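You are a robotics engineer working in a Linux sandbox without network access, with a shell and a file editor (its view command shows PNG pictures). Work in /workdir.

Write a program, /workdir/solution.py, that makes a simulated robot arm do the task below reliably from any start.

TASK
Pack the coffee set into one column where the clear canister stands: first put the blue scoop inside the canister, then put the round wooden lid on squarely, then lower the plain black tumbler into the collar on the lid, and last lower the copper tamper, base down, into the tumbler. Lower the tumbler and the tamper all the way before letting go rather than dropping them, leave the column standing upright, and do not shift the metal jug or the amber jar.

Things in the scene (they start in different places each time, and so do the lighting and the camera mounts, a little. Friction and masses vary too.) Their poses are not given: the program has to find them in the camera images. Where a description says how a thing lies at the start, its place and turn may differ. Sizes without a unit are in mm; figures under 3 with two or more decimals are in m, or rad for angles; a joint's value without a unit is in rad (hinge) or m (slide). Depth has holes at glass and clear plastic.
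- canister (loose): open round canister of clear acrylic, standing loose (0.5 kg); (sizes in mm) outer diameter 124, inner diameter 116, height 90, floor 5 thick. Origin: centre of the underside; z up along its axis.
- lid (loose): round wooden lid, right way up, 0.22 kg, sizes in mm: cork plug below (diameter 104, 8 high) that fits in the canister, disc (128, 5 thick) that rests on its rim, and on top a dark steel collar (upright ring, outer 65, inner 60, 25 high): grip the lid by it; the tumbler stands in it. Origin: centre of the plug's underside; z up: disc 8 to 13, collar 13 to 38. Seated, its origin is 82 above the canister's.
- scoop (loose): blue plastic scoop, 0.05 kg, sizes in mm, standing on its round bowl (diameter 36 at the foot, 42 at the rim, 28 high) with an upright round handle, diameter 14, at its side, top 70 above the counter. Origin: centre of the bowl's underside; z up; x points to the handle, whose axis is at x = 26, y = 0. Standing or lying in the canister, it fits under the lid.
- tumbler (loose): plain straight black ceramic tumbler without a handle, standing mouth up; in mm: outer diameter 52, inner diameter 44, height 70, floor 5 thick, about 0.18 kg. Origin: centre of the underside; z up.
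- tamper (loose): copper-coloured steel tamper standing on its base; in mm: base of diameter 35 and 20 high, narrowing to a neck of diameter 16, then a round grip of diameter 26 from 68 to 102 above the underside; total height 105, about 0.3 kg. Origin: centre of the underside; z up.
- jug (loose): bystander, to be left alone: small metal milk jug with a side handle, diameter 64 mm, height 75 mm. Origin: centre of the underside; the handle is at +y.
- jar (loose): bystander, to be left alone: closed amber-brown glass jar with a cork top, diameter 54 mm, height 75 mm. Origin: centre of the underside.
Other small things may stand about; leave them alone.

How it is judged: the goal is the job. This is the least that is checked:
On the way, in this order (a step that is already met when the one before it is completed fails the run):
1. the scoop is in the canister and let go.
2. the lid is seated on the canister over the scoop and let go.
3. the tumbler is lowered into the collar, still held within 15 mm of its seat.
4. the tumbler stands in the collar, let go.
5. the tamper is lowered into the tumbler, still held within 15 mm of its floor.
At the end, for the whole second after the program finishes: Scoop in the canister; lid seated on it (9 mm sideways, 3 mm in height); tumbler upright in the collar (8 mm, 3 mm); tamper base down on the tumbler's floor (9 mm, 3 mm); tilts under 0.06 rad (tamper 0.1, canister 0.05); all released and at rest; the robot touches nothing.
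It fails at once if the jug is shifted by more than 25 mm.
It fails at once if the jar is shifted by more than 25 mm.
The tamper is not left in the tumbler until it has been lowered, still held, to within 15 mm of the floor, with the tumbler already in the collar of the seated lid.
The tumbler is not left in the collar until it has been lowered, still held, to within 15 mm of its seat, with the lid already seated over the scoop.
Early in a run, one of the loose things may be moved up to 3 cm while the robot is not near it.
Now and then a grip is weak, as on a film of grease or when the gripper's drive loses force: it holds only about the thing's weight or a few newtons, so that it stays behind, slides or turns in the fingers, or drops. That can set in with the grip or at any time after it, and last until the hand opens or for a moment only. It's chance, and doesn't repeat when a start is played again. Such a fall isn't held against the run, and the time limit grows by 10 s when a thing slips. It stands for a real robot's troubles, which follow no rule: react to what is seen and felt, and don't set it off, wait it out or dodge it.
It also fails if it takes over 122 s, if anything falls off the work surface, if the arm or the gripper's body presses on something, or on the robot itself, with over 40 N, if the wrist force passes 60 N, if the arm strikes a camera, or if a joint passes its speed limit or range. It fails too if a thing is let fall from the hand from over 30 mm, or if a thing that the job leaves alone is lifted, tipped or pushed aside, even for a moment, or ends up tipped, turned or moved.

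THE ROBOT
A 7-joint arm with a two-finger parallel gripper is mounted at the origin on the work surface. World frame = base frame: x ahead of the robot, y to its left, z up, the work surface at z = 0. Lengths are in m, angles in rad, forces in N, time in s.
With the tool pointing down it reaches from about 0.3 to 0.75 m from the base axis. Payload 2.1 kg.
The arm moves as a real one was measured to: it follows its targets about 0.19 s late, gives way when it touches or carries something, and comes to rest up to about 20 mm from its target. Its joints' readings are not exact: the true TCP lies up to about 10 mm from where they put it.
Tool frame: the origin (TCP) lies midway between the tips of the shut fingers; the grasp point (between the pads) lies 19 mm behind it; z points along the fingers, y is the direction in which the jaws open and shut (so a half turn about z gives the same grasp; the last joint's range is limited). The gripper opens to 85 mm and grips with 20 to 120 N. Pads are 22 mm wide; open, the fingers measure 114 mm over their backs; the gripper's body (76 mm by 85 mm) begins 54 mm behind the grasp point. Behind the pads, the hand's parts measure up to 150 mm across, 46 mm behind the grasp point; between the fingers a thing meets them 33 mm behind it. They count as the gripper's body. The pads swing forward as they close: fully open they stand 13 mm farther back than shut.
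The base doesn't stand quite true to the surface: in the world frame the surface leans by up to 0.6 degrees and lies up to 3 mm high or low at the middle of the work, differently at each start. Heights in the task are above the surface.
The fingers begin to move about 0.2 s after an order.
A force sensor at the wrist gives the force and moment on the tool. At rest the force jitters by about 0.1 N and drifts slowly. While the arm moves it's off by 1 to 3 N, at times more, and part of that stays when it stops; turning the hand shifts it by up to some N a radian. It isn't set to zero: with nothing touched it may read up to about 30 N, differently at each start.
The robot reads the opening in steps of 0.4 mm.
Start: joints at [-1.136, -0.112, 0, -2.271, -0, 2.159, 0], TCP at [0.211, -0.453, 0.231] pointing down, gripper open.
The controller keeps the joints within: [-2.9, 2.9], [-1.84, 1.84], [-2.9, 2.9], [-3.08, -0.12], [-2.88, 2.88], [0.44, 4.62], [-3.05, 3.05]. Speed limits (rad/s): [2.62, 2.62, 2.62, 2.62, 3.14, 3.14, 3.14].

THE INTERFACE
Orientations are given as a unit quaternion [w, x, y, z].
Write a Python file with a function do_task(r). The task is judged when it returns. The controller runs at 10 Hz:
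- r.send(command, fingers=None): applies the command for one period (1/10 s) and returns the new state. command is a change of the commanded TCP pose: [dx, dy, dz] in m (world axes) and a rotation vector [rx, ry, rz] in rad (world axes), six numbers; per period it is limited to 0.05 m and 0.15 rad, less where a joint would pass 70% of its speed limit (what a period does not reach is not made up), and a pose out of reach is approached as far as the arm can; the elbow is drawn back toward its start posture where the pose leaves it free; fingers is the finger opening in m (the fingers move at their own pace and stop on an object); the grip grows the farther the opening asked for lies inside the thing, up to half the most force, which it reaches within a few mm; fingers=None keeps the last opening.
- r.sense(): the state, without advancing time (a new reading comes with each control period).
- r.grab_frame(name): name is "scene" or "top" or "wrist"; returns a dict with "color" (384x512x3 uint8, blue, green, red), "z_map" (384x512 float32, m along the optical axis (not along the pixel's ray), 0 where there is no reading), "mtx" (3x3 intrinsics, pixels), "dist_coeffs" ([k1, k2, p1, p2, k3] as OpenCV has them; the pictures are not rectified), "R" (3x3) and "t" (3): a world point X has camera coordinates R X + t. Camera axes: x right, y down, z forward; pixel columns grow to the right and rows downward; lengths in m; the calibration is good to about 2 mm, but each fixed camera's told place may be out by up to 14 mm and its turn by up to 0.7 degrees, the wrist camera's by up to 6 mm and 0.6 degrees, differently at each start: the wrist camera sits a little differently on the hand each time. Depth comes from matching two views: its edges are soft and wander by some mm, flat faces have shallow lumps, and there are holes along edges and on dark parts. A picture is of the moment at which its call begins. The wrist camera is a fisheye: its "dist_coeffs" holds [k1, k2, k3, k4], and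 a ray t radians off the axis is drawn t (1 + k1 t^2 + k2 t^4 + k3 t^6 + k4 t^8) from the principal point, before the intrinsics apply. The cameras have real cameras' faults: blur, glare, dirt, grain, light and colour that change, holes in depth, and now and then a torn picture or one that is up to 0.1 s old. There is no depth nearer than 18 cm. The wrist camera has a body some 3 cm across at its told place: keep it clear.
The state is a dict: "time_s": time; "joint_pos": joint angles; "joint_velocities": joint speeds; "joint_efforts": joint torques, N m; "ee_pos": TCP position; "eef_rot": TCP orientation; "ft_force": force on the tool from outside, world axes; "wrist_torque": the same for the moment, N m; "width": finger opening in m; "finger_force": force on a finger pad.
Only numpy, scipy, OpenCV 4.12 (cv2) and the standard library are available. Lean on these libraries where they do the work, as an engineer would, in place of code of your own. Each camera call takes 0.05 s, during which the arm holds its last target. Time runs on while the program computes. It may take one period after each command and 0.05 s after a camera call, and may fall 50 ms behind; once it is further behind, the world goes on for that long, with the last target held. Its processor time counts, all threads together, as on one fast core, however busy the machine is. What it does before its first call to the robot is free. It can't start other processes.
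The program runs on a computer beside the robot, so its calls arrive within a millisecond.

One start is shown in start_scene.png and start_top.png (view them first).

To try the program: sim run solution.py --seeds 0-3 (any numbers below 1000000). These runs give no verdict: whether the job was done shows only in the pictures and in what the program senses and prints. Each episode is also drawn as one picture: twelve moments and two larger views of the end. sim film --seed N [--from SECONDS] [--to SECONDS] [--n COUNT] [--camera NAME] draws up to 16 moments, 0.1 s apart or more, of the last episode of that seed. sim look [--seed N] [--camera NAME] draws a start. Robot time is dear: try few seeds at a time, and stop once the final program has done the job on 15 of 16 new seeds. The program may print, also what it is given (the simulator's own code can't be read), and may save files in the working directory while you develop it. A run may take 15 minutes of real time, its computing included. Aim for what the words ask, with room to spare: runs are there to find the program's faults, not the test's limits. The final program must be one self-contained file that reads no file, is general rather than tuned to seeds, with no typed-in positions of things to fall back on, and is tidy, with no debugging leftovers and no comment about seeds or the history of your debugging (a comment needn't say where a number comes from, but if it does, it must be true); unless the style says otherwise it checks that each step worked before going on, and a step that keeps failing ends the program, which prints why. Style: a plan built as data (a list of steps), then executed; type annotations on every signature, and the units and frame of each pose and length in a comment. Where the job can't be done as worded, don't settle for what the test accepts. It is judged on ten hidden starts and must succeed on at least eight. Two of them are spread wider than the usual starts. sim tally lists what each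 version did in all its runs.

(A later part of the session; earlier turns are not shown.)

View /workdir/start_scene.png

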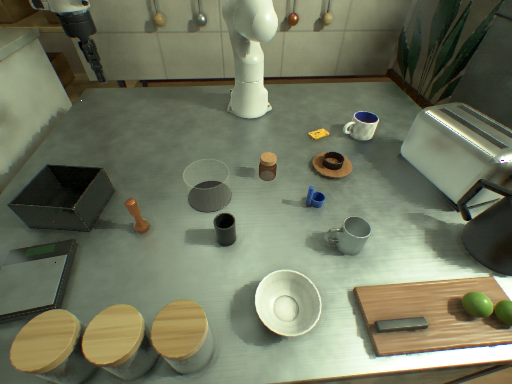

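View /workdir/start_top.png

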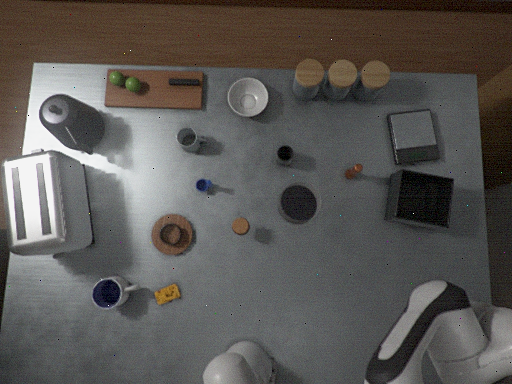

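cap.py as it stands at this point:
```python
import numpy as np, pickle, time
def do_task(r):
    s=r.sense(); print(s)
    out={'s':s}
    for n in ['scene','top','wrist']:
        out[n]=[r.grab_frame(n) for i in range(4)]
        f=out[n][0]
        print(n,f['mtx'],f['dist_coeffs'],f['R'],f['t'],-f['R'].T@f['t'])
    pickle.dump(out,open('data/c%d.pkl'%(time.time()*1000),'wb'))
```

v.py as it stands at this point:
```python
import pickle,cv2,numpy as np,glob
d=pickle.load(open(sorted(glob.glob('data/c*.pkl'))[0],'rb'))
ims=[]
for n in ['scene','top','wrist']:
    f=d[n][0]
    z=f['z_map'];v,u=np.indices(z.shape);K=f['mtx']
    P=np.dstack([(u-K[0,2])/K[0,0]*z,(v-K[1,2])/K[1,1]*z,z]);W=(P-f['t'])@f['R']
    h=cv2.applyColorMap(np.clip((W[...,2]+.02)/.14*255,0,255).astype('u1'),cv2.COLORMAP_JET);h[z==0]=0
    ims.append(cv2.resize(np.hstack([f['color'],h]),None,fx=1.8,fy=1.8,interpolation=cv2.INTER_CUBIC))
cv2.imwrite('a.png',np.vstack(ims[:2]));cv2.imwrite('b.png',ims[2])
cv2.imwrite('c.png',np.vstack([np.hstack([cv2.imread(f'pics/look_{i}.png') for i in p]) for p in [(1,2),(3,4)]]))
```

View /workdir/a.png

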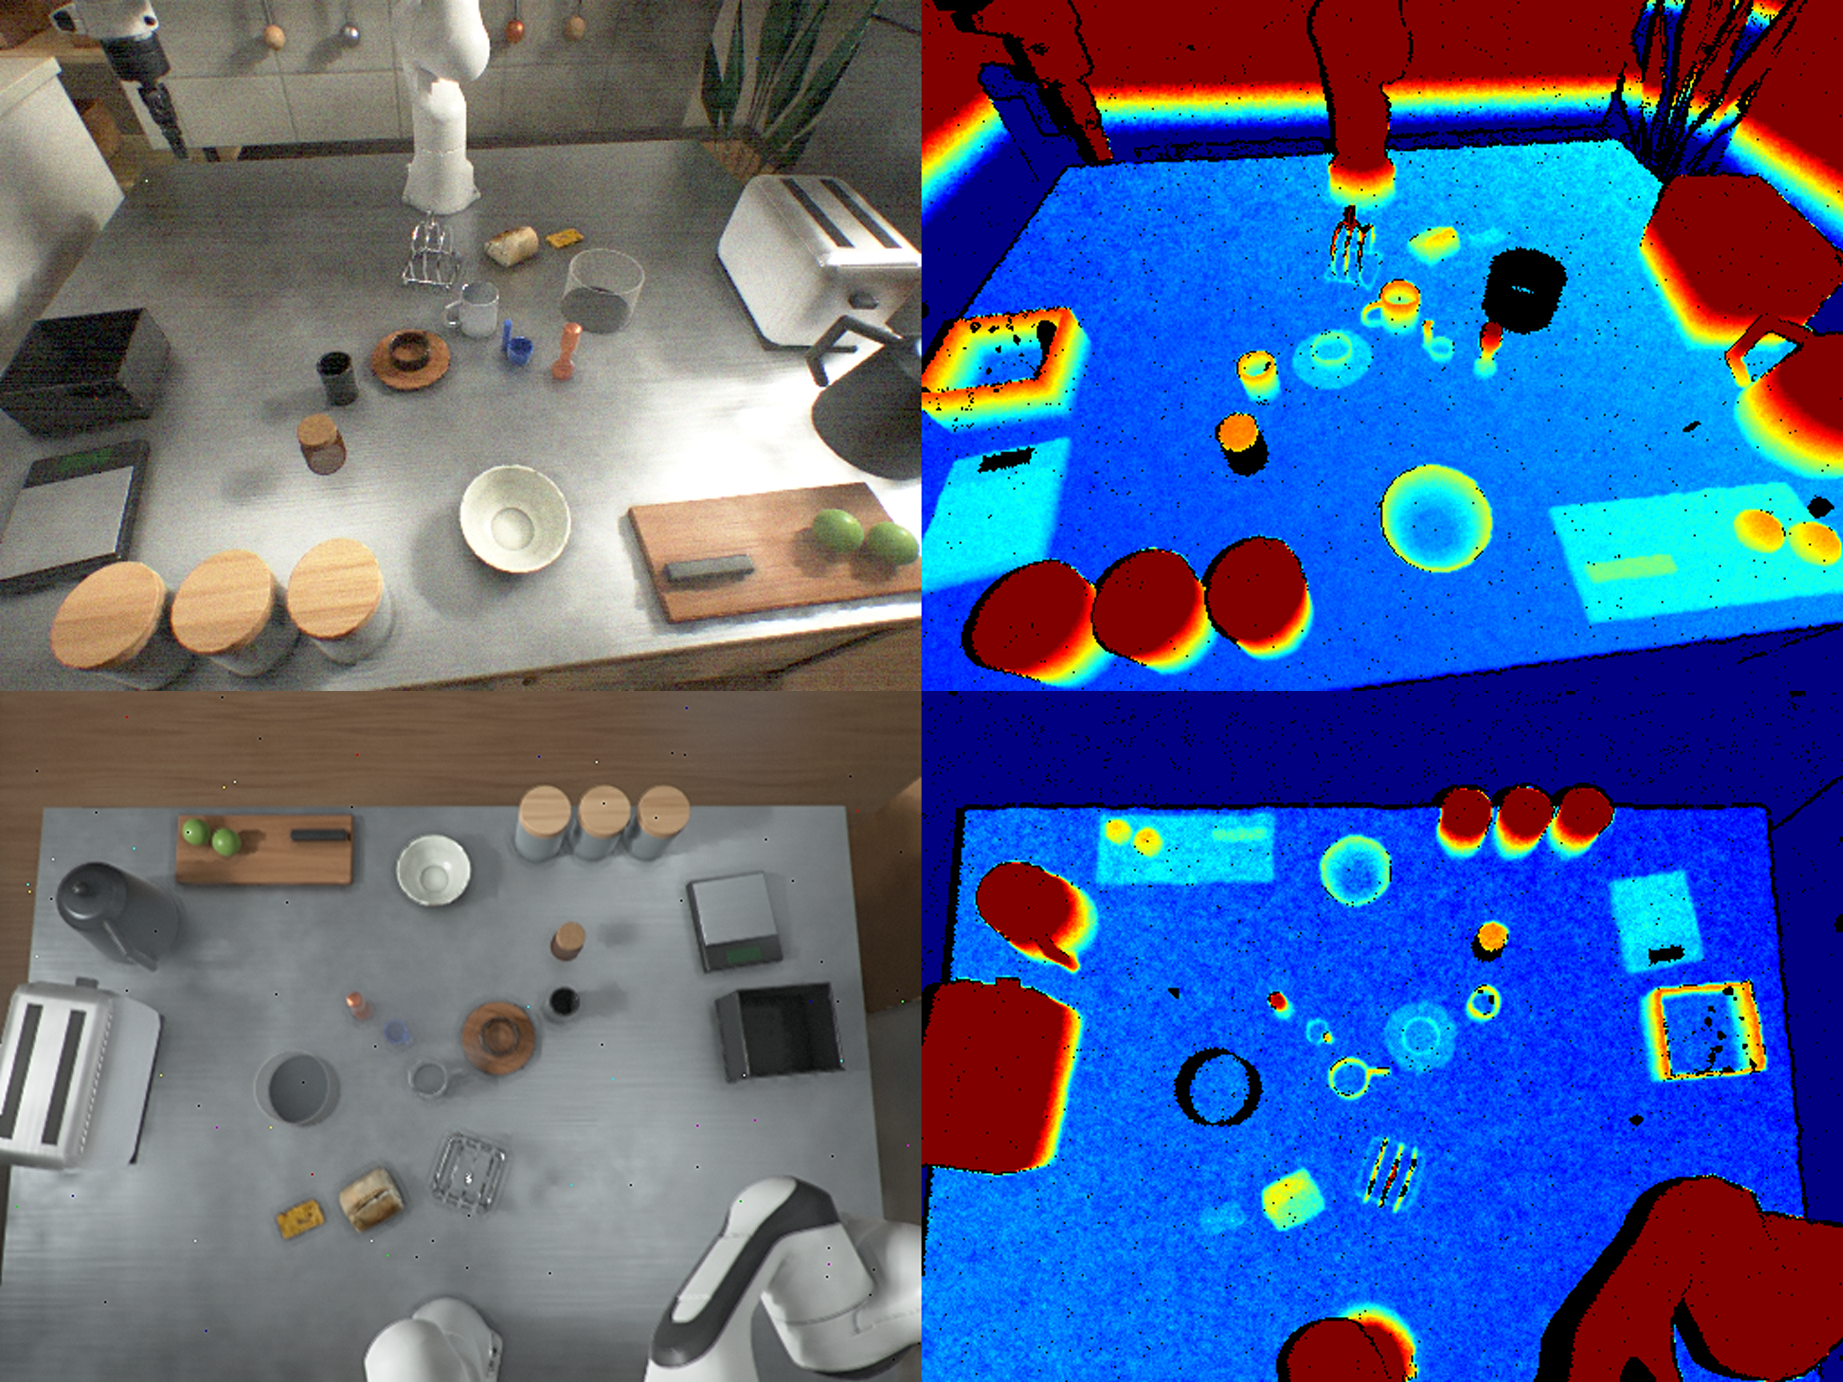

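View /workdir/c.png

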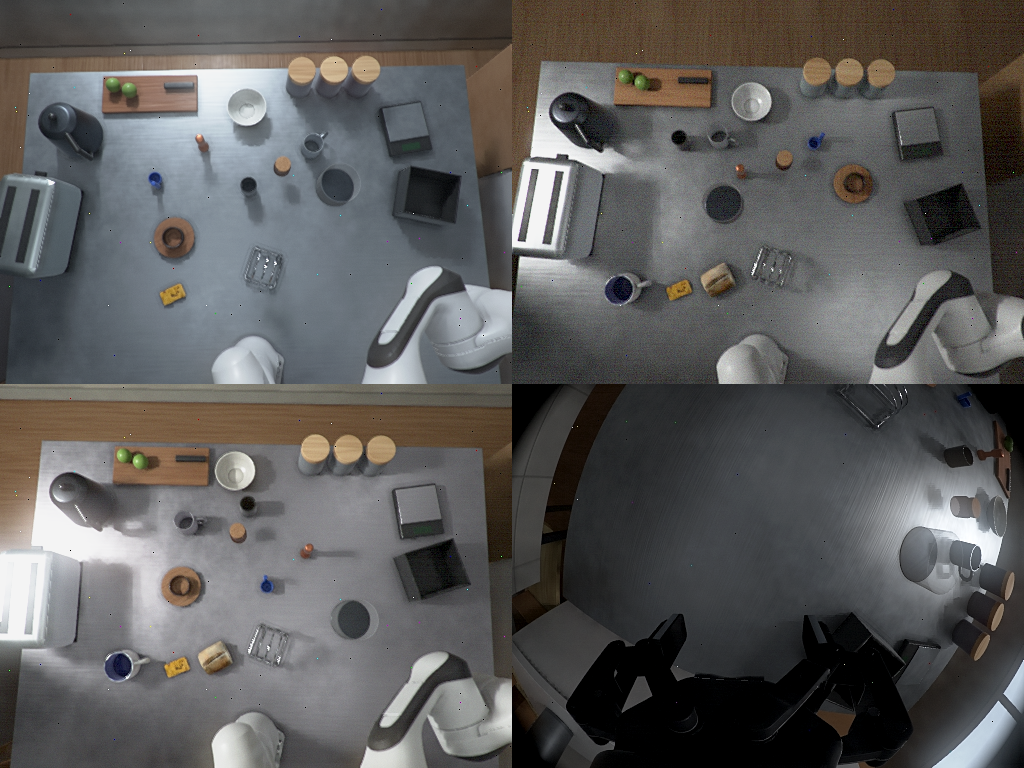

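```bash
cd /workdir; mv data/c*.pkl data/s0.pkl
cat > cap.py <<'E'
import numpy as np, pickle, time
def do_task(r):
    out={'s':r.sense()}
    for n in ['scene','top']:
        out[n]=[r.grab_frame(n) for i in range(3)]
    out['wrist']=[r.grab_frame('wrist')]
    pickle.dump(out,open('data/last.pkl','wb'))
E
for s in $(seq 1 15); do sim run cap.py --seeds $s >/dev/null; mv data/last.pkl data/s$s.pkl; done
cat > v.py <<'E'
import pickle,cv2,numpy as np,glob
ims=[];ims2=[]
for s in range(16):
    d=pickle.load(open(f'data/s{s}.pkl','rb'))
    ims.append(d['top'][0]['color'][60:340,60:460]);ims2.append(d['scene'][0]['color'][60:340,60:460])
    c=d['wrist'][0];from scipy.spatial.transform import Rotation as Ro
    Rt=Ro.from_quat(d['s']['eef_rot'],scalar_first=True).as_matrix()
    print(s,np.round(Rt.T@(-c['R'].T@c['t']-d['s']['ee_pos'])*1000,1),np.round(Ro.from_matrix(Rt.T@c['R'].T).as_rotvec(),4),d['s']['ee_pos'].round(4),c['mtx'][0,0],d['top'][0]['mtx'][0,0],d['top'][0]['dist_coeffs'],d['scene'][0]['dist_coeffs'])
cv2.imwrite('a.png',np.vstack([np.hstack(ims[i:i+4]) for i in range(0,16,4)]))
cv2.imwrite('b.png',np.vstack([np.hstack(ims2[i:i+4]) for i in range(0,16,4)]))
E
python3 v.py
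```

View /workdir/a.png

View /workdir/b.png

```text
0 [ -75.3  -12.1 -143.1] [-0.2323  0.2312 -1.5583] [ 0.2095 -0.451   0.2271] 212.11599999999999 368.6293333333333 [-0.  0.  0.  0.  0.] [0.0016 0.     0.     0.     0.    ]
1 [ -75.3  -12.1 -143.1] [-0.2323  0.2312 -1.5583] [ 0.2095 -0.451   0.2271] 212.11599999999999 368.6293333333333 [-0.  0.  0.  0.  0.] [0.0016 0.     0.     0.     0.    ]
2 [ -75.3  -12.1 -143.1] [-0.2323  0.2312 -1.5583] [ 0.2095 -0.451   0.2271] 212.11599999999999 368.6293333333333 [-0.  0.  0.  0.  0.] [0.0016 0.     0.     0.     0.    ]
3 [ -75.3  -12.1 -143.1] [-0.2324  0.2312 -1.5583] [ 0.2095 -0.451   0.2271] 212.11599999999999 368.6293333333333 [-0.  0.  0.  0.  0.] [0.0016 0.     0.     0.     0.    ]
4 [ -75.3  -12.1 -143.1] [-0.2323  0.2312 -1.5583] [ 0.2095 -0.451   0.2272] 212.11599999999999 368.6293333333333 [-0.  0.  0.  0.  0.] [0.0016 0.     0.     0.     0.    ]
5 [ -75.3  -12.1 -143.1] [-0.2324  0.2312 -1.5583] [ 0.2095 -0.451   0.2271] 212.11599999999999 368.6293333333333 [-0.  0.  0.  0.  0.] [0.0016 0.     0.     0.     0.    ]
6 [ -75.3  -12.1 -143.1] [-0.2323  0.2312 -1.5583] [ 0.2095 -0.451   0.2272] 212.11599999999999 368.6293333333333 [-0.  0.  0.  0.  0.] [0.0016 0.     0.     0.     0.    ]
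7 [ -75.3  -12.1 -143.1] [-0.2324  0.2312 -1.5583] [ 0.2094 -0.451   0.2271] 212.11599999999999 368.6293333333333 [-0.  0.  0.  0.  0.] [0.0016 0.     0.     0.     0.    ]
8 [ -75.3  -12.1 -143.1] [-0.2323  0.2312 -1.5584] [ 0.2095 -0.451   0.2272] 212.11599999999999 368.6293333333333 [-0.  0.  0.  0.  0.] [0.0016 0.     0.     0.     0.    ]
9 [ -75.4  -12.1 -143.1] [-0.2323  0.2312 -1.5583] [ 0.2095 -0.451   0.2272] 212.11599999999999 368.6293333333333 [-0.  0.  0.  0.  0.] [0.0016 0.     0.     0.     0.    ]
10 [ -75.3  -12.1 -143.1] [-0.2324  0.2312 -1.5583] [ 0.2095 -0.451   0.2271] 212.11599999999999 368.6293333333333 [-0.  0.  0.  0.  0.] [0.0016 0.     0.     0.     0.    ]
11 [ -75.3  -12.1 -143.1] [-0.2324  0.2312 -1.5583] [ 0.2095 -0.451   0.2271] 212.11599999999999 368.6293333333333 [-0.  0.  0.  0.  0.] [0.0016 0.     0.     0.     0.    ]
12 [ -75.3  -12.1 -143.1] [-0.2324  0.2312 -1.5584] [ 0.2095 -0.451   0.2271] 212.11599999999999 368.6293333333333 [-0.  0.  0.  0.  0.] [0.0016 0.     0.     0.     0.    ]
13 [ -75.3  -12.1 -143.1] [-0.2323  0.2312 -1.5583] [ 0.2095 -0.451   0.2272] 212.11599999999999 368.6293333333333 [-0.  0.  0.  0.  0.] [0.0016 0.     0.     0.     0.    ]
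14 [ -75.3  -12.1 -143.1] [-0.2324  0.2312 -1.5584] [ 0.2094 -0.451   0.2271] 212.11599999999999 368.6293333333333 [-0.  0.  0.  0.  0.] [0.0016 0.     0.     0.     0.    ]
15 [ -75.3  -12.1 -143.1] [-0.2323  0.2312 -1.5584] [ 0.2094 -0.451   0.2271] 212.11599999999999 368.6293333333333 [-0.  0.  0.  0.  0.] [0.0016 0.     0.     0.     0.    ]
```

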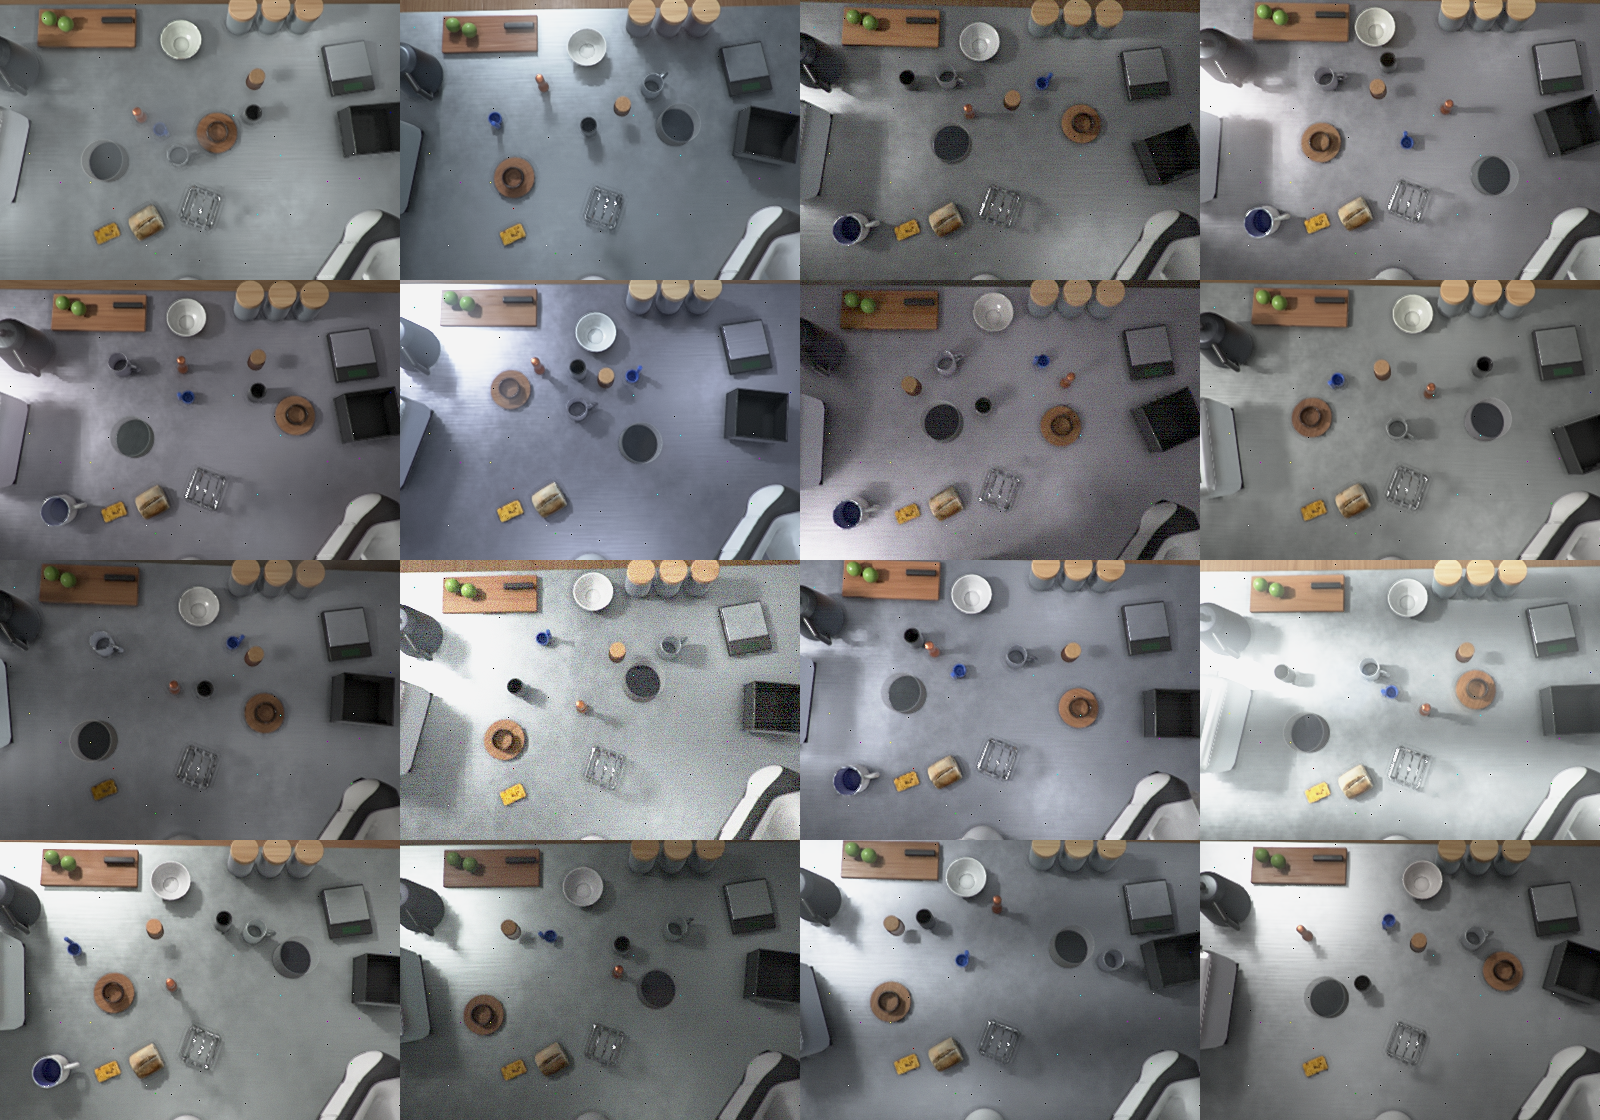

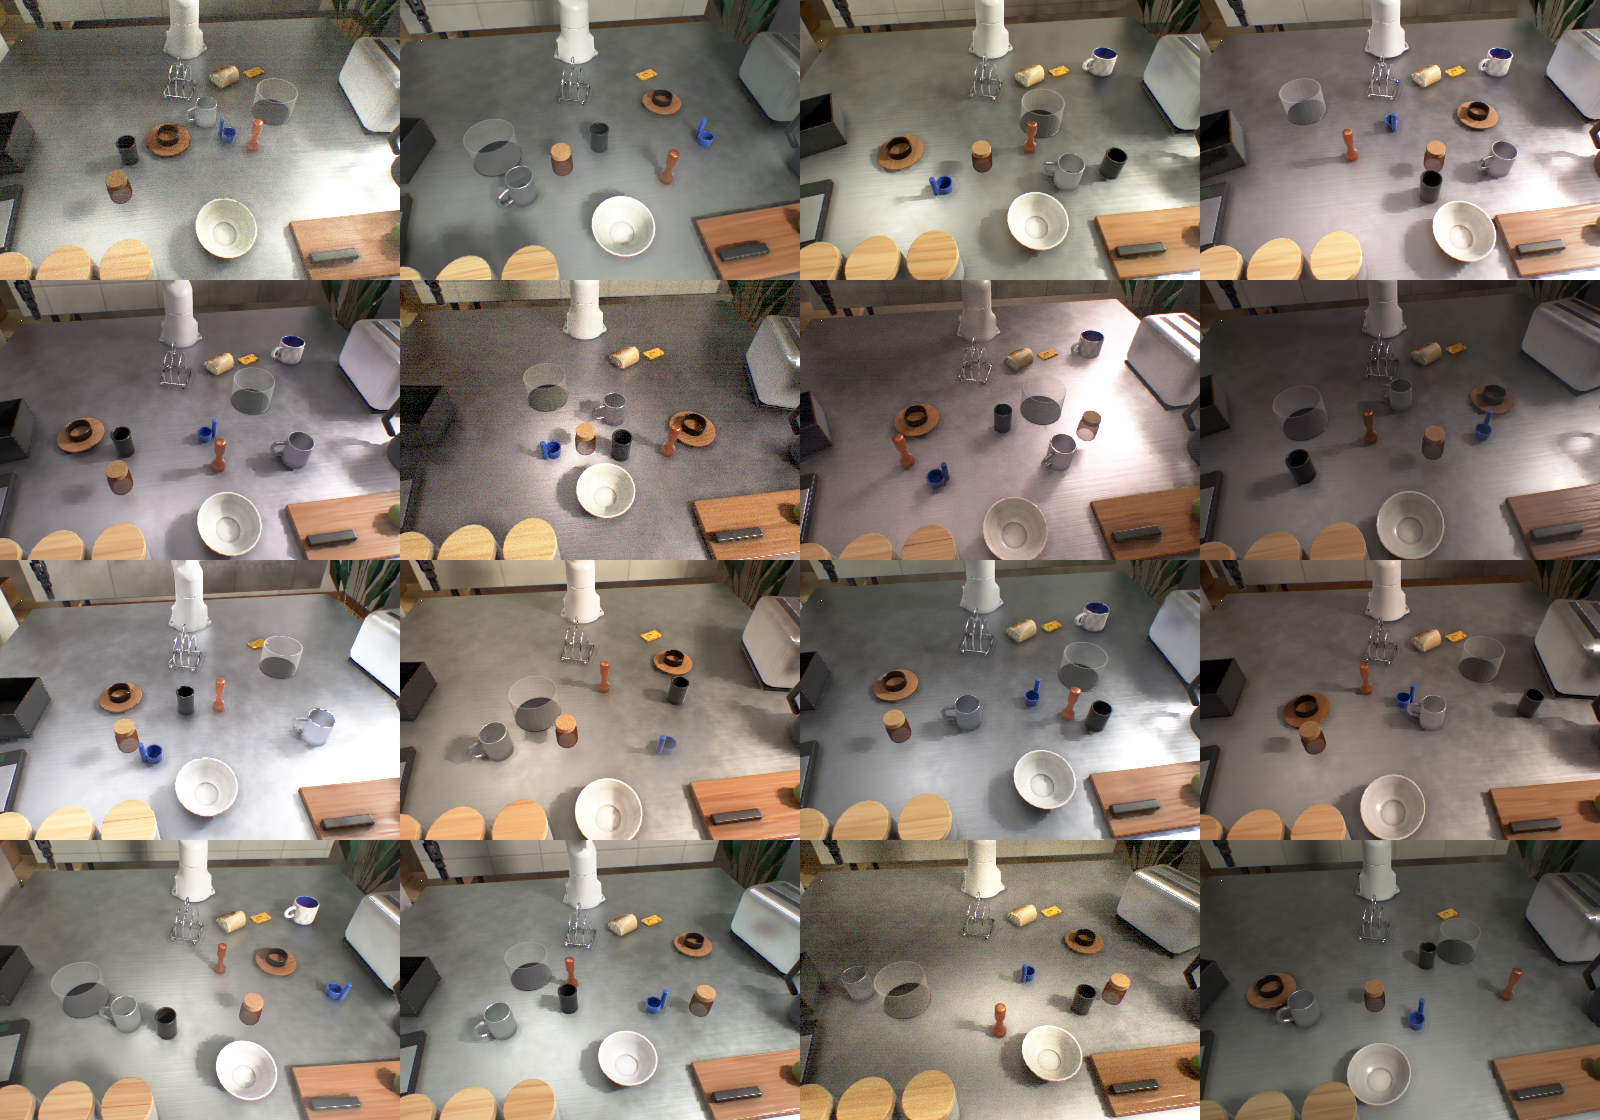

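```bash
cd /workdir; cat > v.py <<'E'
import pickle,cv2,numpy as np
f=pickle.load(open('data/s0.pkl','rb'))['top'][0]
for n,(u,v),h in [('tamper',(197,172),.1),('scoop',(220,189),.03),('lid',(277,192),.015),('tumb',(313,172),.07),('can',(166,221),0)]:
    d=f['R'].T@np.linalg.solve(f['mtx'],[u,v,1]);c=-f['R'].T@f['t'];print(n,c+d*(h-c[2])/d[2])
E
python3 v.py
cat > mt.py <<'E'
import numpy as np, pickle
from scipy.spatial.transform import Rotation as Ro
def down(y): return Ro.from_euler('z',y)*Ro.from_euler('x',np.pi)
def do_task(r):
    s=r.sense(); log=[]; fr=[]
    C=[s['ee_pos'].copy(),Ro.from_quat(s['eef_rot'],scalar_first=True)]
    def step(dp=np.zeros(3),dr=np.zeros(3),f=None):
        s=r.send(np.r_[dp,dr],f); C[0]=C[0]+dp; C[1]=Ro.from_rotvec(dr)*C[1]
        log.append(dict(s,cp=C[0].copy(),cr=C[1].as_quat()))
    def go(p,y,n,w=10,f=None):
        dp=np.array(p)-C[0]; dr=(down(y)*C[1].inv()).as_rotvec()
        u=np.linspace(0,1,n+1); u=np.diff(u*u*(3-2*u))
        for k in u: step(dp*k,dr*k,f)
        for k in range(w): step()
    def snap(n):
        fr.append((n,r.sense(),[r.grab_frame('wrist') for i in range(2)]))
    go([.45,-.2,.25],0,15,10); snap('a')
    go([.5,-.08,.16],0,10,10); snap('lid')
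    go([.5,-.08,.16],1.5,16,10); snap('lid90')
    go([.55,-.19,.16],0,16,10); snap('tumb')
    go([.5,.1,.17],0,15,10); snap('scoop')
    go([.56,.16,.19],0,8,10); snap('tamper')
    go([.42,.26,.17],0,10,10); snap('can')
    for i in range(20): step(np.array([.0005,0,0]))
    for i in range(20): step(np.array([-.0005,0,0]))
    for i in range(20): step(np.array([0,.0005,0]))
    for i in range(20): step(np.array([0,0,-.001]))
    for i in range(12): step(f=0.)
    snap('closed')
    pickle.dump((log,fr),open('data/mt.pkl','wb'))
E
sim run mt.py --seeds 0
cat > v.py <<'E'
import pickle,cv2,numpy as np
from scipy.spatial.transform import Rotation as Ro
np.set_printoptions(suppress=True,linewidth=200)
log,fr=pickle.load(open('data/mt.pkl','rb'))
for i,s in enumerate(log):
  if i<75 or i%3==0: print('%.2f'%s['time_s'],(s['cp']*1e3).round(1),((s['ee_pos']-s['cp'])*1e3).round(1),((Ro.from_quat(s['eef_rot'],scalar_first=True)*Ro.from_quat(s['cr']).inv()).as_rotvec()*1e3).round(0),s['ft_force'].round(1),s['joint_pos'][6].round(2),round(s['width']*1e3,1))
ims=[]
for n,s,f in fr:
    z=f[0]['z_map'];h=cv2.applyColorMap(np.clip((z-.15)/.25*255,0,255).astype('u1'),cv2.COLORMAP_JET);h[z==0]=0
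    ims.append(np.hstack([f[0]['color'],h]))
cv2.imwrite('a.png',np.vstack([np.hstack(ims[i:i+2]) for i in range(0,8,2)]))
E
python3 v.py
```

View /workdir/a.png

```text
tamper [0.56936392 0.14693301 0.1       ]
scoop [0.52812522 0.08580379 0.03      ]
lid [ 0.51831778 -0.0932435   0.015     ]
tumb [ 0.57045384 -0.20076834  0.07      ]
can [0.43222655 0.26029327 0.        ]
seed 0: ran (27.3 s)
  peaks (forces smoothed over 0.04 s; joint_speed as a share of its limit): {'wrist_N': 1.25, 'joint_speed': 0.44}
seed 0 drawn, picture: /workdir/pics/film_17_0.png
1 run
0.10 [ 212.5 -447.8  227.4] [-3.  -3.2 -0.3] [  0.   0. -14.] [  3.7   7.2 -12.1] 0.0 85.6
0.20 [ 221.1 -438.8  228.3] [-11.3 -12.   -1.2] [  0.   1. -54.] [  2.7   7.3 -12.1] -0.0 85.6
0.30 [ 234.5 -424.9  229.5] [-21.  -23.5  -3.1] [   2.    2. -101.] [  2.3   7.  -11.5] -0.01 85.6
0.40 [ 251.7 -407.   231.2] [-28.7 -34.8  -6. ] [   4.    5. -142.] [  1.3   6.5 -11.2] -0.02 85.6
0.50 [ 271.8 -385.9  233.1] [-33.5 -43.7  -8.5] [   5.    9. -174.] [  2.7   6.7 -11.5] -0.05 85.6
0.60 [ 294.1 -362.6  235.2] [-36.1 -50.1  -9.9] [   3.   12. -197.] [  1.5   6.5 -12.4] -0.08 85.6
0.70 [ 317.7 -338.   237.4] [-36.9 -53.7 -10. ] [  -2.   13. -213.] [  1.5   6.6 -12. ] -0.11 85.6
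0.80 [ 341.7 -313.   239.7] [-36.6 -54.5  -9.5] [  -5.   11. -221.] [  2.2   7.5 -13.5] -0.15 85.6
0.90 [ 365.3 -288.3  242. ] [-36.  -53.1  -8.8] [  -7.    9. -223.] [  2.    5.7 -12.8] -0.19 85.6
1.00 [ 387.6 -265.1  244.1] [-34.7 -50.   -7.9] [  -9.    7. -217.] [  4.1   7.7 -13.4] -0.23 85.6
1.10 [ 407.8 -244.   246. ] [-33.1 -45.1  -7.9] [ -12.    4. -204.] [  3.8   7.3 -12.5] -0.28 85.6
1.20 [ 425.  -226.1  247.6] [-31.5 -38.3  -8.8] [ -14.    3. -183.] [  5.1   9.4 -13.1] -0.31 85.6
1.30 [ 438.3 -212.2  248.9] [-28.6 -30.5  -7.9] [ -18.    1. -155.] [  1.4   7.3 -12.9] -0.35 85.6
1.40 [ 446.9 -203.2  249.7] [-23.5 -21.6  -5.6] [ -21.   -3. -119.] [  3.5   9.9 -12.9] -0.38 85.6
1.50 [ 450. -200.  250.] [-15.6 -11.6  -3.3] [-22.  -6. -75.] [  4.    9.2 -12.1] -0.4 85.6
1.60 [ 450. -200.  250.] [-8.4 -3.8 -2.1] [-21.  -8. -39.] [  3.5   8.8 -11.7] -0.42 85.6
1.70 [ 450. -200.  250.] [-5.  -1.  -2.3] [-19.  -8. -23.] [  3.2   7.4 -12.3] -0.43 85.6
1.80 [ 450. -200.  250.] [-4. -1. -3.] [-17.  -7. -17.] [  2.9   7.3 -12.4] -0.43 85.6
1.90 [ 450. -200.  250.] [-4.  -2.  -3.5] [-15.  -7. -15.] [  3.3   7.  -12.3] -0.44 85.6
2.00 [ 450. -200.  250.] [-4.1 -2.6 -3.7] [-13.  -7. -15.] [  3.    6.8 -12.1] -0.44 85.6
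2.10 [ 450. -200.  250.] [-4.  -2.7 -3.7] [-12.  -7. -15.] [  2.9   7.  -12.2] -0.44 85.6
2.20 [ 450. -200.  250.] [-3.9 -2.4 -3.5] [-11.  -8. -14.] [  2.6   7.  -12.4] -0.44 85.6
2.30 [ 450. -200.  250.] [-3.7 -1.9 -3.4] [-10.  -9. -14.] [  2.7   7.4 -12.2] -0.44 85.6
2.40 [ 450. -200.  250.] [-3.6 -1.6 -3.3] [ -9.  -9. -13.] [  2.8   7.2 -12.5] -0.44 85.6
2.50 [ 450. -200.  250.] [-3.5 -1.4 -3.3] [ -8. -10. -13.] [  2.7   7.  -12.2] -0.44 85.6
2.70 [ 451.4 -196.6  247.5] [-4.8 -4.5 -0.7] [ -6. -11. -13.] [  2.9   7.1 -12.5] -0.44 85.6
2.80 [ 455.2 -187.5  240.6] [ -8.2 -12.6   5.7] [ -5. -10. -11.] [  3.2   6.5 -12.6] -0.44 85.6
2.90 [ 460.8 -174.1  230.6] [-12.5 -22.2  13.8] [-3. -7. -3.] [  3.1   5.7 -11.4] -0.44 85.6
3.00 [ 467.6 -157.8  218.3] [-16.5 -30.1  21.6] [2. 0. 4.] [  1.7   4.3 -11. ] -0.43 85.6
3.10 [ 475. -140.  205.] [-18.2 -35.3  26.8] [5. 4. 8.] [  3.8   7.8 -10.9] -0.4 85.6
3.20 [ 482.4 -122.2  191.7] [-18.3 -36.4  28.4] [7. 5. 9.] [  2.3   5.6 -12. ] -0.37 85.6
3.30 [ 489.2 -105.9  179.4] [-17.4 -33.5  26.9] [ 9.  6. 11.] [  3.4   6.1 -12.5] -0.33 85.6
3.40 [494.8 -92.5 169.4] [-15.9 -27.6  23.2] [13.  7. 11.] [  2.3   6.2 -11.5] -0.29 85.6
3.50 [498.6 -83.4 162.5] [-13.6 -20.   17.6] [15.  8. 11.] [  4.1   8.1 -13.7] -0.25 85.6
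3.60 [500. -80. 160.] [-10.2 -10.6  10.1] [15. 10. 11.] [  2.3   8.  -14.1] -0.22 85.6
3.70 [500. -80. 160.] [-7.3 -2.6  3. ] [16. 11. 11.] [  3.1   7.1 -12.4] -0.2 85.6
3.80 [500. -80. 160.] [-6.1  0.8 -0.6] [17. 12. 10.] [  3.3   7.1 -12.3] -0.19 85.6
3.90 [500. -80. 160.] [-5.8  1.2 -1.2] [17. 12.  9.] [  2.9   6.7 -12.5] -0.19 85.6
4.00 [500. -80. 160.] [-5.8  0.3 -1.2] [16. 12.  8.] [  2.4   7.3 -12.3] -0.19 85.6
4.10 [500. -80. 160.] [-5.9 -0.5 -1.2] [16. 12.  6.] [  2.9   6.7 -12.2] -0.19 85.6
4.20 [500. -80. 160.] [-5.9 -0.8 -1.2] [16. 11.  6.] [  2.9   7.  -12. ] -0.19 85.6
4.30 [500. -80. 160.] [-5.9 -0.7 -1.2] [16. 11.  6.] [  3.    7.1 -12.1] -0.19 85.6
4.40 [500. -80. 160.] [-5.8 -0.6 -1.2] [16. 11.  6.] [  2.6   7.2 -12.1] -0.19 85.6
4.50 [500. -80. 160.] [-5.8 -0.5 -1.2] [16. 11.  6.] [  3.1   7.1 -12.2] -0.19 85.6
4.60 [500. -80. 160.] [-5.8 -0.5 -1.2] [16. 11.  6.] [  3.    7.2 -12.3] -0.19 85.6
4.80 [500. -80. 160.] [-5.8 -0.5 -1.2] [ 16.  12. -11.] [  3.    7.1 -12.4] -0.19 85.6
4.90 [500. -80. 160.] [-5.8 -0.5 -1.2] [ 15.  12. -57.] [  3.    6.9 -12.2] -0.19 85.6
5.00 [500. -80. 160.] [-5.8 -0.2 -1.2] [  12.   13. -114.] [  3.3   6.6 -12.1] -0.2 85.6
5.10 [500. -80. 160.] [-5.7  0.4 -1.2] [  11.   13. -164.] [  1.9   7.1 -13.2] -0.24 85.6
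5.20 [500. -80. 160.] [-5.6  0.6 -1.2] [  11.   13. -206.] [  2.9   5.7 -13. ] -0.31 85.6
5.30 [500. -80. 160.] [-5.7  0.3 -1.2] [  11.   14. -239.] [  3.6   6.2 -12.8] -0.41 85.6
5.40 [500. -80. 160.] [-5.8 -0.1 -1.2] [  10.   14. -264.] [  1.9   7.7 -13.6] -0.52 85.6
5.50 [500. -80. 160.] [-5.8 -0.5 -1.2] [  10.   14. -280.] [  1.6   5.7 -12. ] -0.64 85.6
5.60 [500. -80. 160.] [-5.9 -0.7 -1.2] [  10.   14. -287.] [  2.5   6.6 -11.6] -0.78 85.6
5.70 [500. -80. 160.] [-5.9 -0.9 -1.2] [  10.   14. -286.] [  2.7   6.  -11.3] -0.91 85.6
5.80 [500. -80. 160.] [-5.9 -1.1 -1.2] [  10.   14. -276.] [  3.6   5.9 -11.8] -1.05 85.6
5.90 [500. -80. 160.] [-5.9 -1.2 -1.2] [  10.   14. -257.] [  2.9   4.5 -11.1] -1.18 85.6
6.00 [500. -80. 160.] [-5.9 -1.2 -1.2] [  11.   14. -230.] [  4.2   6.9 -11.2] -1.31 85.6
6.10 [500. -80. 160.] [-6.  -1.3 -1.2] [  11.   13. -194.] [  3.4   6.7 -11.5] -1.42 85.6
6.20 [500. -80. 160.] [-6.  -1.4 -1.2] [  11.   13. -150.] [  2.7   5.8 -11.7] -1.51 85.6
6.30 [500. -80. 160.] [-6.  -1.3 -1.2] [ 11.  13. -97.] [  2.1   5.  -12.1] -1.58 85.6
6.40 [500. -80. 160.] [-6.  -1.4 -1.2] [ 12.  13. -53.] [  2.8   5.8 -12.7] -1.62 85.6
6.50 [500. -80. 160.] [-6.  -1.4 -1.2] [ 12.  12. -32.] [  2.6   5.9 -12.3] -1.64 85.6
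6.60 [500. -80. 160.] [-6.  -1.3 -1.2] [ 12.  12. -23.] [  2.9   5.7 -12.2] -1.65 85.6
6.70 [500. -80. 160.] [-6.  -1.2 -1.2] [ 12.  12. -19.] [  3.3   6.  -12.1] -1.66 85.6
6.80 [500. -80. 160.] [-5.9 -1.1 -1.2] [ 12.  12. -17.] [  3.    6.  -12.1] -1.66 85.6
6.90 [500. -80. 160.] [-5.9 -1.1 -1.2] [ 12.  12. -17.] [  2.7   5.8 -12. ] -1.66 85.6
7.00 [500. -80. 160.] [-5.9 -1.1 -1.2] [ 12.  12. -16.] [  2.9   6.3 -12.2] -1.66 85.6
7.10 [500. -80. 160.] [-5.9 -1.1 -1.2] [ 12.  12. -16.] [  3.    6.2 -12.2] -1.66 85.6
7.20 [500. -80. 160.] [-6.  -1.1 -1.2] [ 12.  12. -16.] [  3.    6.2 -12.4] -1.66 85.6
7.30 [500. -80. 160.] [-5.9 -1.1 -1.2] [ 12.  12. -16.] [  3.    6.1 -12.3] -1.66 85.6
7.50 [500.6 -81.2 160. ] [-6.5  0.1 -1.2] [12. 12.  1.] [  3.    5.9 -12.2] -1.66 85.6
7.60 [502.1 -84.7 160. ] [-8.2  3.1 -1.2] [12. 12. 47.] [  3.1   6.4 -12.4] -1.66 85.6
7.70 [504.6 -90.2 160. ] [-10.8   6.3  -1.1] [ 12.  11. 106.] [  2.7   6.6 -12.9] -1.65 85.6
7.80 [507.8 -97.2 160. ] [-13.2   9.4  -0.5] [ 12.   9. 157.] [  3.2   7.1 -12.1] -1.61 85.6
7.90 [ 511.6 -105.5  160. ] [-15.1  12.4   0.2] [ 12.   6. 199.] [  2.8   7.5 -11.2] -1.55 85.6
8.20 [ 525. -135.  160.] [-17.1  18.9   0.8] [ 10.  -4. 274.] [  1.2   7.2 -11.8] -1.26 85.6
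8.50 [ 538.4 -164.5  160. ] [-15.3  18.2  -0. ] [  2. -13. 272.] [  2.6   6.6 -12.1] -0.9 85.6
8.80 [ 547.9 -185.3  160. ] [-12.1  11.   -0.8] [ -5. -13. 192.] [  3.7   7.  -12.9] -0.58 85.6
9.10 [ 550. -190.  160.] [-6.3  0.5 -1.7] [ -9. -11.  53.] [  2.4   6.5 -12.2] -0.4 85.6
9.40 [ 550. -190.  160.] [-4.4 -1.1 -2.2] [ -9. -10.  19.] [  3.    7.  -12.1] -0.36 85.6
9.70 [ 550. -190.  160.] [-4.6 -1.9 -2. ] [-9. -9. 16.] [  2.9   6.8 -12.2] -0.36 85.6
10.00 [ 550. -190.  160.] [-4.7 -2.3 -2. ] [ -8. -10.  15.] [  3.    6.9 -12.2] -0.36 85.6
10.40 [ 544.8 -159.8  161. ] [  1.9 -27.4  -3.3] [-5. -9. 13.] [  2.1   6.7 -11.9] -0.35 85.6
10.70 [532.4 -87.9 163.5] [ 15.5 -53.4  -9.4] [ 8.  2. 10.] [  5.1   4.8 -10.3] -0.27 85.6
11.00 [517.6  -2.1 166.5] [ 17.7 -51.8  -8.1] [17. 14. 12.] [  3.5   6.3 -12.9] -0.13 85.6
11.30 [505.2  69.8 169. ] [ 11.  -38.5  -5.3] [14. 20. 14.] [  1.7   5.9 -11.2] 0.03 85.6
11.60 [500. 100. 170.] [  2.6 -11.7  -3.8] [10. 20. 13.] [  2.1   7.8 -12.2] 0.15 85.6
11.90 [500. 100. 170.] [-0.4 -0.5 -3.6] [ 9. 20. 10.] [  3.3   6.8 -12.4] 0.17 85.6
12.20 [500. 100. 170.] [-0.1 -2.3 -3.6] [ 9. 20.  6.] [  3.1   6.9 -12. ] 0.17 85.6
12.50 [500. 100. 170.] [-0.1 -2.1 -3.7] [ 9. 20.  7.] [  3.1   7.1 -12. ] 0.17 85.6
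12.90 [509.4 109.4 173.1] [ -9.6 -10.9  -6.8] [ 8. 20.  7.] [  3.    6.8 -12.3] 0.17 85.6
13.20 [541.  141.  183.7] [-28.4 -25.3  -7.1] [10. -5.  7.] [  2.2   6.8 -11.2] 0.21 85.6
13.50 [560. 160. 190.] [-18.5 -13.4  -1.7] [ 13. -16.   9.] [  2.6   7.9 -12.4] 0.26 85.6
13.80 [560. 160. 190.] [-5.4 -2.5 -2.7] [14. -9.  9.] [  2.7   6.5 -11.8] 0.27 85.6
14.10 [560. 160. 190.] [-4.1 -3.8 -2.9] [13. -8.  7.] [  2.6   7.2 -11.7] 0.27 85.6
14.40 [560. 160. 190.] [-4.  -3.7 -2.8] [11. -9.  7.] [  3.    6.9 -12.4] 0.27 85.6
14.80 [545.4 170.4 187.9] [ 10.2 -13.5  -0.9] [10. -8.  8.] [  2.9   6.4 -11.9] 0.27 85.6
15.10 [490. 210. 180.] [ 43.2 -29.4  -1.1] [ 2. 13.  9.] [  3.1   8.  -11.1] 0.32 85.6
15.40 [434.6 249.6 172.1] [ 38.8 -21.2  -1.4] [-10.  24.  16.] [  3.    6.8 -10.8] 0.44 85.6
15.70 [420. 260. 170.] [ 6.7 -4.4 -3.2] [-21.  17.  20.] [  2.1   7.6 -12.1] 0.53 85.6
16.00 [420. 260. 170.] [ 1.1 -5.7 -3.3] [-22.  12.  16.] [  2.9   7.1 -11.8] 0.54 85.6
16.30 [420. 260. 170.] [ 1.8 -6.8 -3.3] [-21.  12.  13.] [  3.1   6.8 -12.4] 0.54 85.6
16.60 [420. 260. 170.] [ 1.6 -6.5 -3.3] [-21.  12.  14.] [  2.9   6.9 -12. ] 0.54 85.6
17.00 [421.5 260.  170. ] [ 0.3 -6.6 -3.3] [-20.  12.  13.] [  2.9   6.9 -12.1] 0.54 85.6
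17.30 [423. 260. 170.] [-0.6 -7.1 -3.2] [-19.  12.  11.] [  2.6   6.8 -12.2] 0.54 85.6
17.60 [424.5 260.  170. ] [-1.6 -7.5 -3.1] [-19.  11.  10.] [  2.8   6.8 -12.7] 0.54 85.6
17.90 [426. 260. 170.] [-2.6 -7.9 -3. ] [-18.  11.   9.] [  2.8   7.3 -12.3] 0.54 85.6
18.20 [427.5 260.  170. ] [-3.6 -8.4 -3. ] [-17.  10.   7.] [  2.8   6.9 -12.5] 0.54 85.6
18.50 [429. 260. 170.] [-4.6 -8.8 -2.9] [-17.  10.   6.] [  2.8   6.7 -12.2] 0.54 85.6
18.80 [429.5 260.  170. ] [-4.6 -9.2 -2.8] [-16.   9.   5.] [  2.9   7.2 -12.4] 0.54 85.6
19.10 [428. 260. 170.] [-3.2 -9.  -2.8] [-16.   9.   5.] [  3.1   6.9 -12.2] 0.54 85.6
19.40 [426.5 260.  170. ] [-2.1 -8.3 -2.8] [-16.   9.   7.] [  2.7   6.7 -12.5] 0.54 85.6
19.70 [425. 260. 170.] [-1.  -7.7 -2.8] [-16.   9.   8.] [  3.1   7.  -12.6] 0.54 85.6
20.00 [423.5 260.  170. ] [ 0.1 -7.1 -2.8] [-16.   9.   9.] [  3.1   7.1 -12.2] 0.54 85.6
20.30 [422. 260. 170.] [ 1.3 -6.5 -2.8] [-16.   9.  11.] [  2.9   7.  -12. ] 0.54 85.6
20.60 [420.5 260.  170. ] [ 2.4 -5.9 -2.8] [-16.   9.  12.] [  3.4   6.8 -12.2] 0.54 85.6
20.90 [420. 261. 170.] [ 2.  -6.5 -3.4] [-16.  11.  13.] [  3.    6.9 -12.4] 0.54 85.6
21.20 [420.  262.5 170. ] [ 1.3 -6.9 -3.4] [-16.  11.  13.] [  3.    7.  -11.9] 0.54 85.6
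21.50 [420. 264. 170.] [ 0.6 -7.3 -3.4] [-16.  10.  13.] [  2.8   7.1 -12.4] 0.55 85.6
21.80 [420.  265.5 170. ] [-0.  -7.7 -3.3] [-16.  10.  13.] [  3.1   7.1 -12.2] 0.55 85.6
22.10 [420. 267. 170.] [-0.7 -8.1 -3.3] [-16.  10.  13.] [  2.9   6.9 -11.8] 0.55 85.6
22.40 [420.  268.5 170. ] [-1.4 -8.5 -3.4] [-16.  10.  13.] [  2.8   7.2 -12.2] 0.55 85.6
22.70 [420. 270. 170.] [-2.1 -9.  -3.3] [-16.  10.  13.] [  2.9   7.1 -12.3] 0.56 85.6
23.00 [420. 270. 167.] [-2.4 -8.2 -0.3] [-16.  10.  13.] [  2.9   7.  -12.1] 0.56 85.6
23.30 [420. 270. 164.] [-2.  -8.1  2.8] [-15.   9.  12.] [  2.9   7.1 -12. ] 0.56 85.6
23.60 [420. 270. 161.] [-2. -8.  4.] [-14.   8.  12.] [  3.3   7.  -12. ] 0.56 85.6
23.90 [420. 270. 158.] [-2.  -8.   3.7] [-14.   8.  12.] [  3.1   7.2 -12.2] 0.56 85.6
24.20 [420. 270. 155.] [-2.  -8.   3.7] [-14.   9.  12.] [  3.1   7.  -12. ] 0.56 85.6
24.50 [420. 270. 152.] [-2.  -7.9  3.8] [-14.   9.  12.] [  2.7   6.5 -12.2] 0.56 85.6
24.80 [420. 270. 150.] [-2.  -7.9  2.8] [-14.   9.  12.] [  2.6   7.4 -12.1] 0.56 85.6
25.10 [420. 270. 150.] [-2.  -7.9  1.7] [-14.   9.  12.] [  2.8   6.8 -12.2] 0.56 59.1
25.40 [420. 270. 150.] [-2.  -7.8  1.7] [-14.   9.  12.] [  2.9   6.8 -12.3] 0.56 12.2
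25.70 [420. 270. 150.] [-2.  -7.8  1.7] [-14.   9.  12.] [  2.9   6.9 -12. ] 0.56 0.0
```

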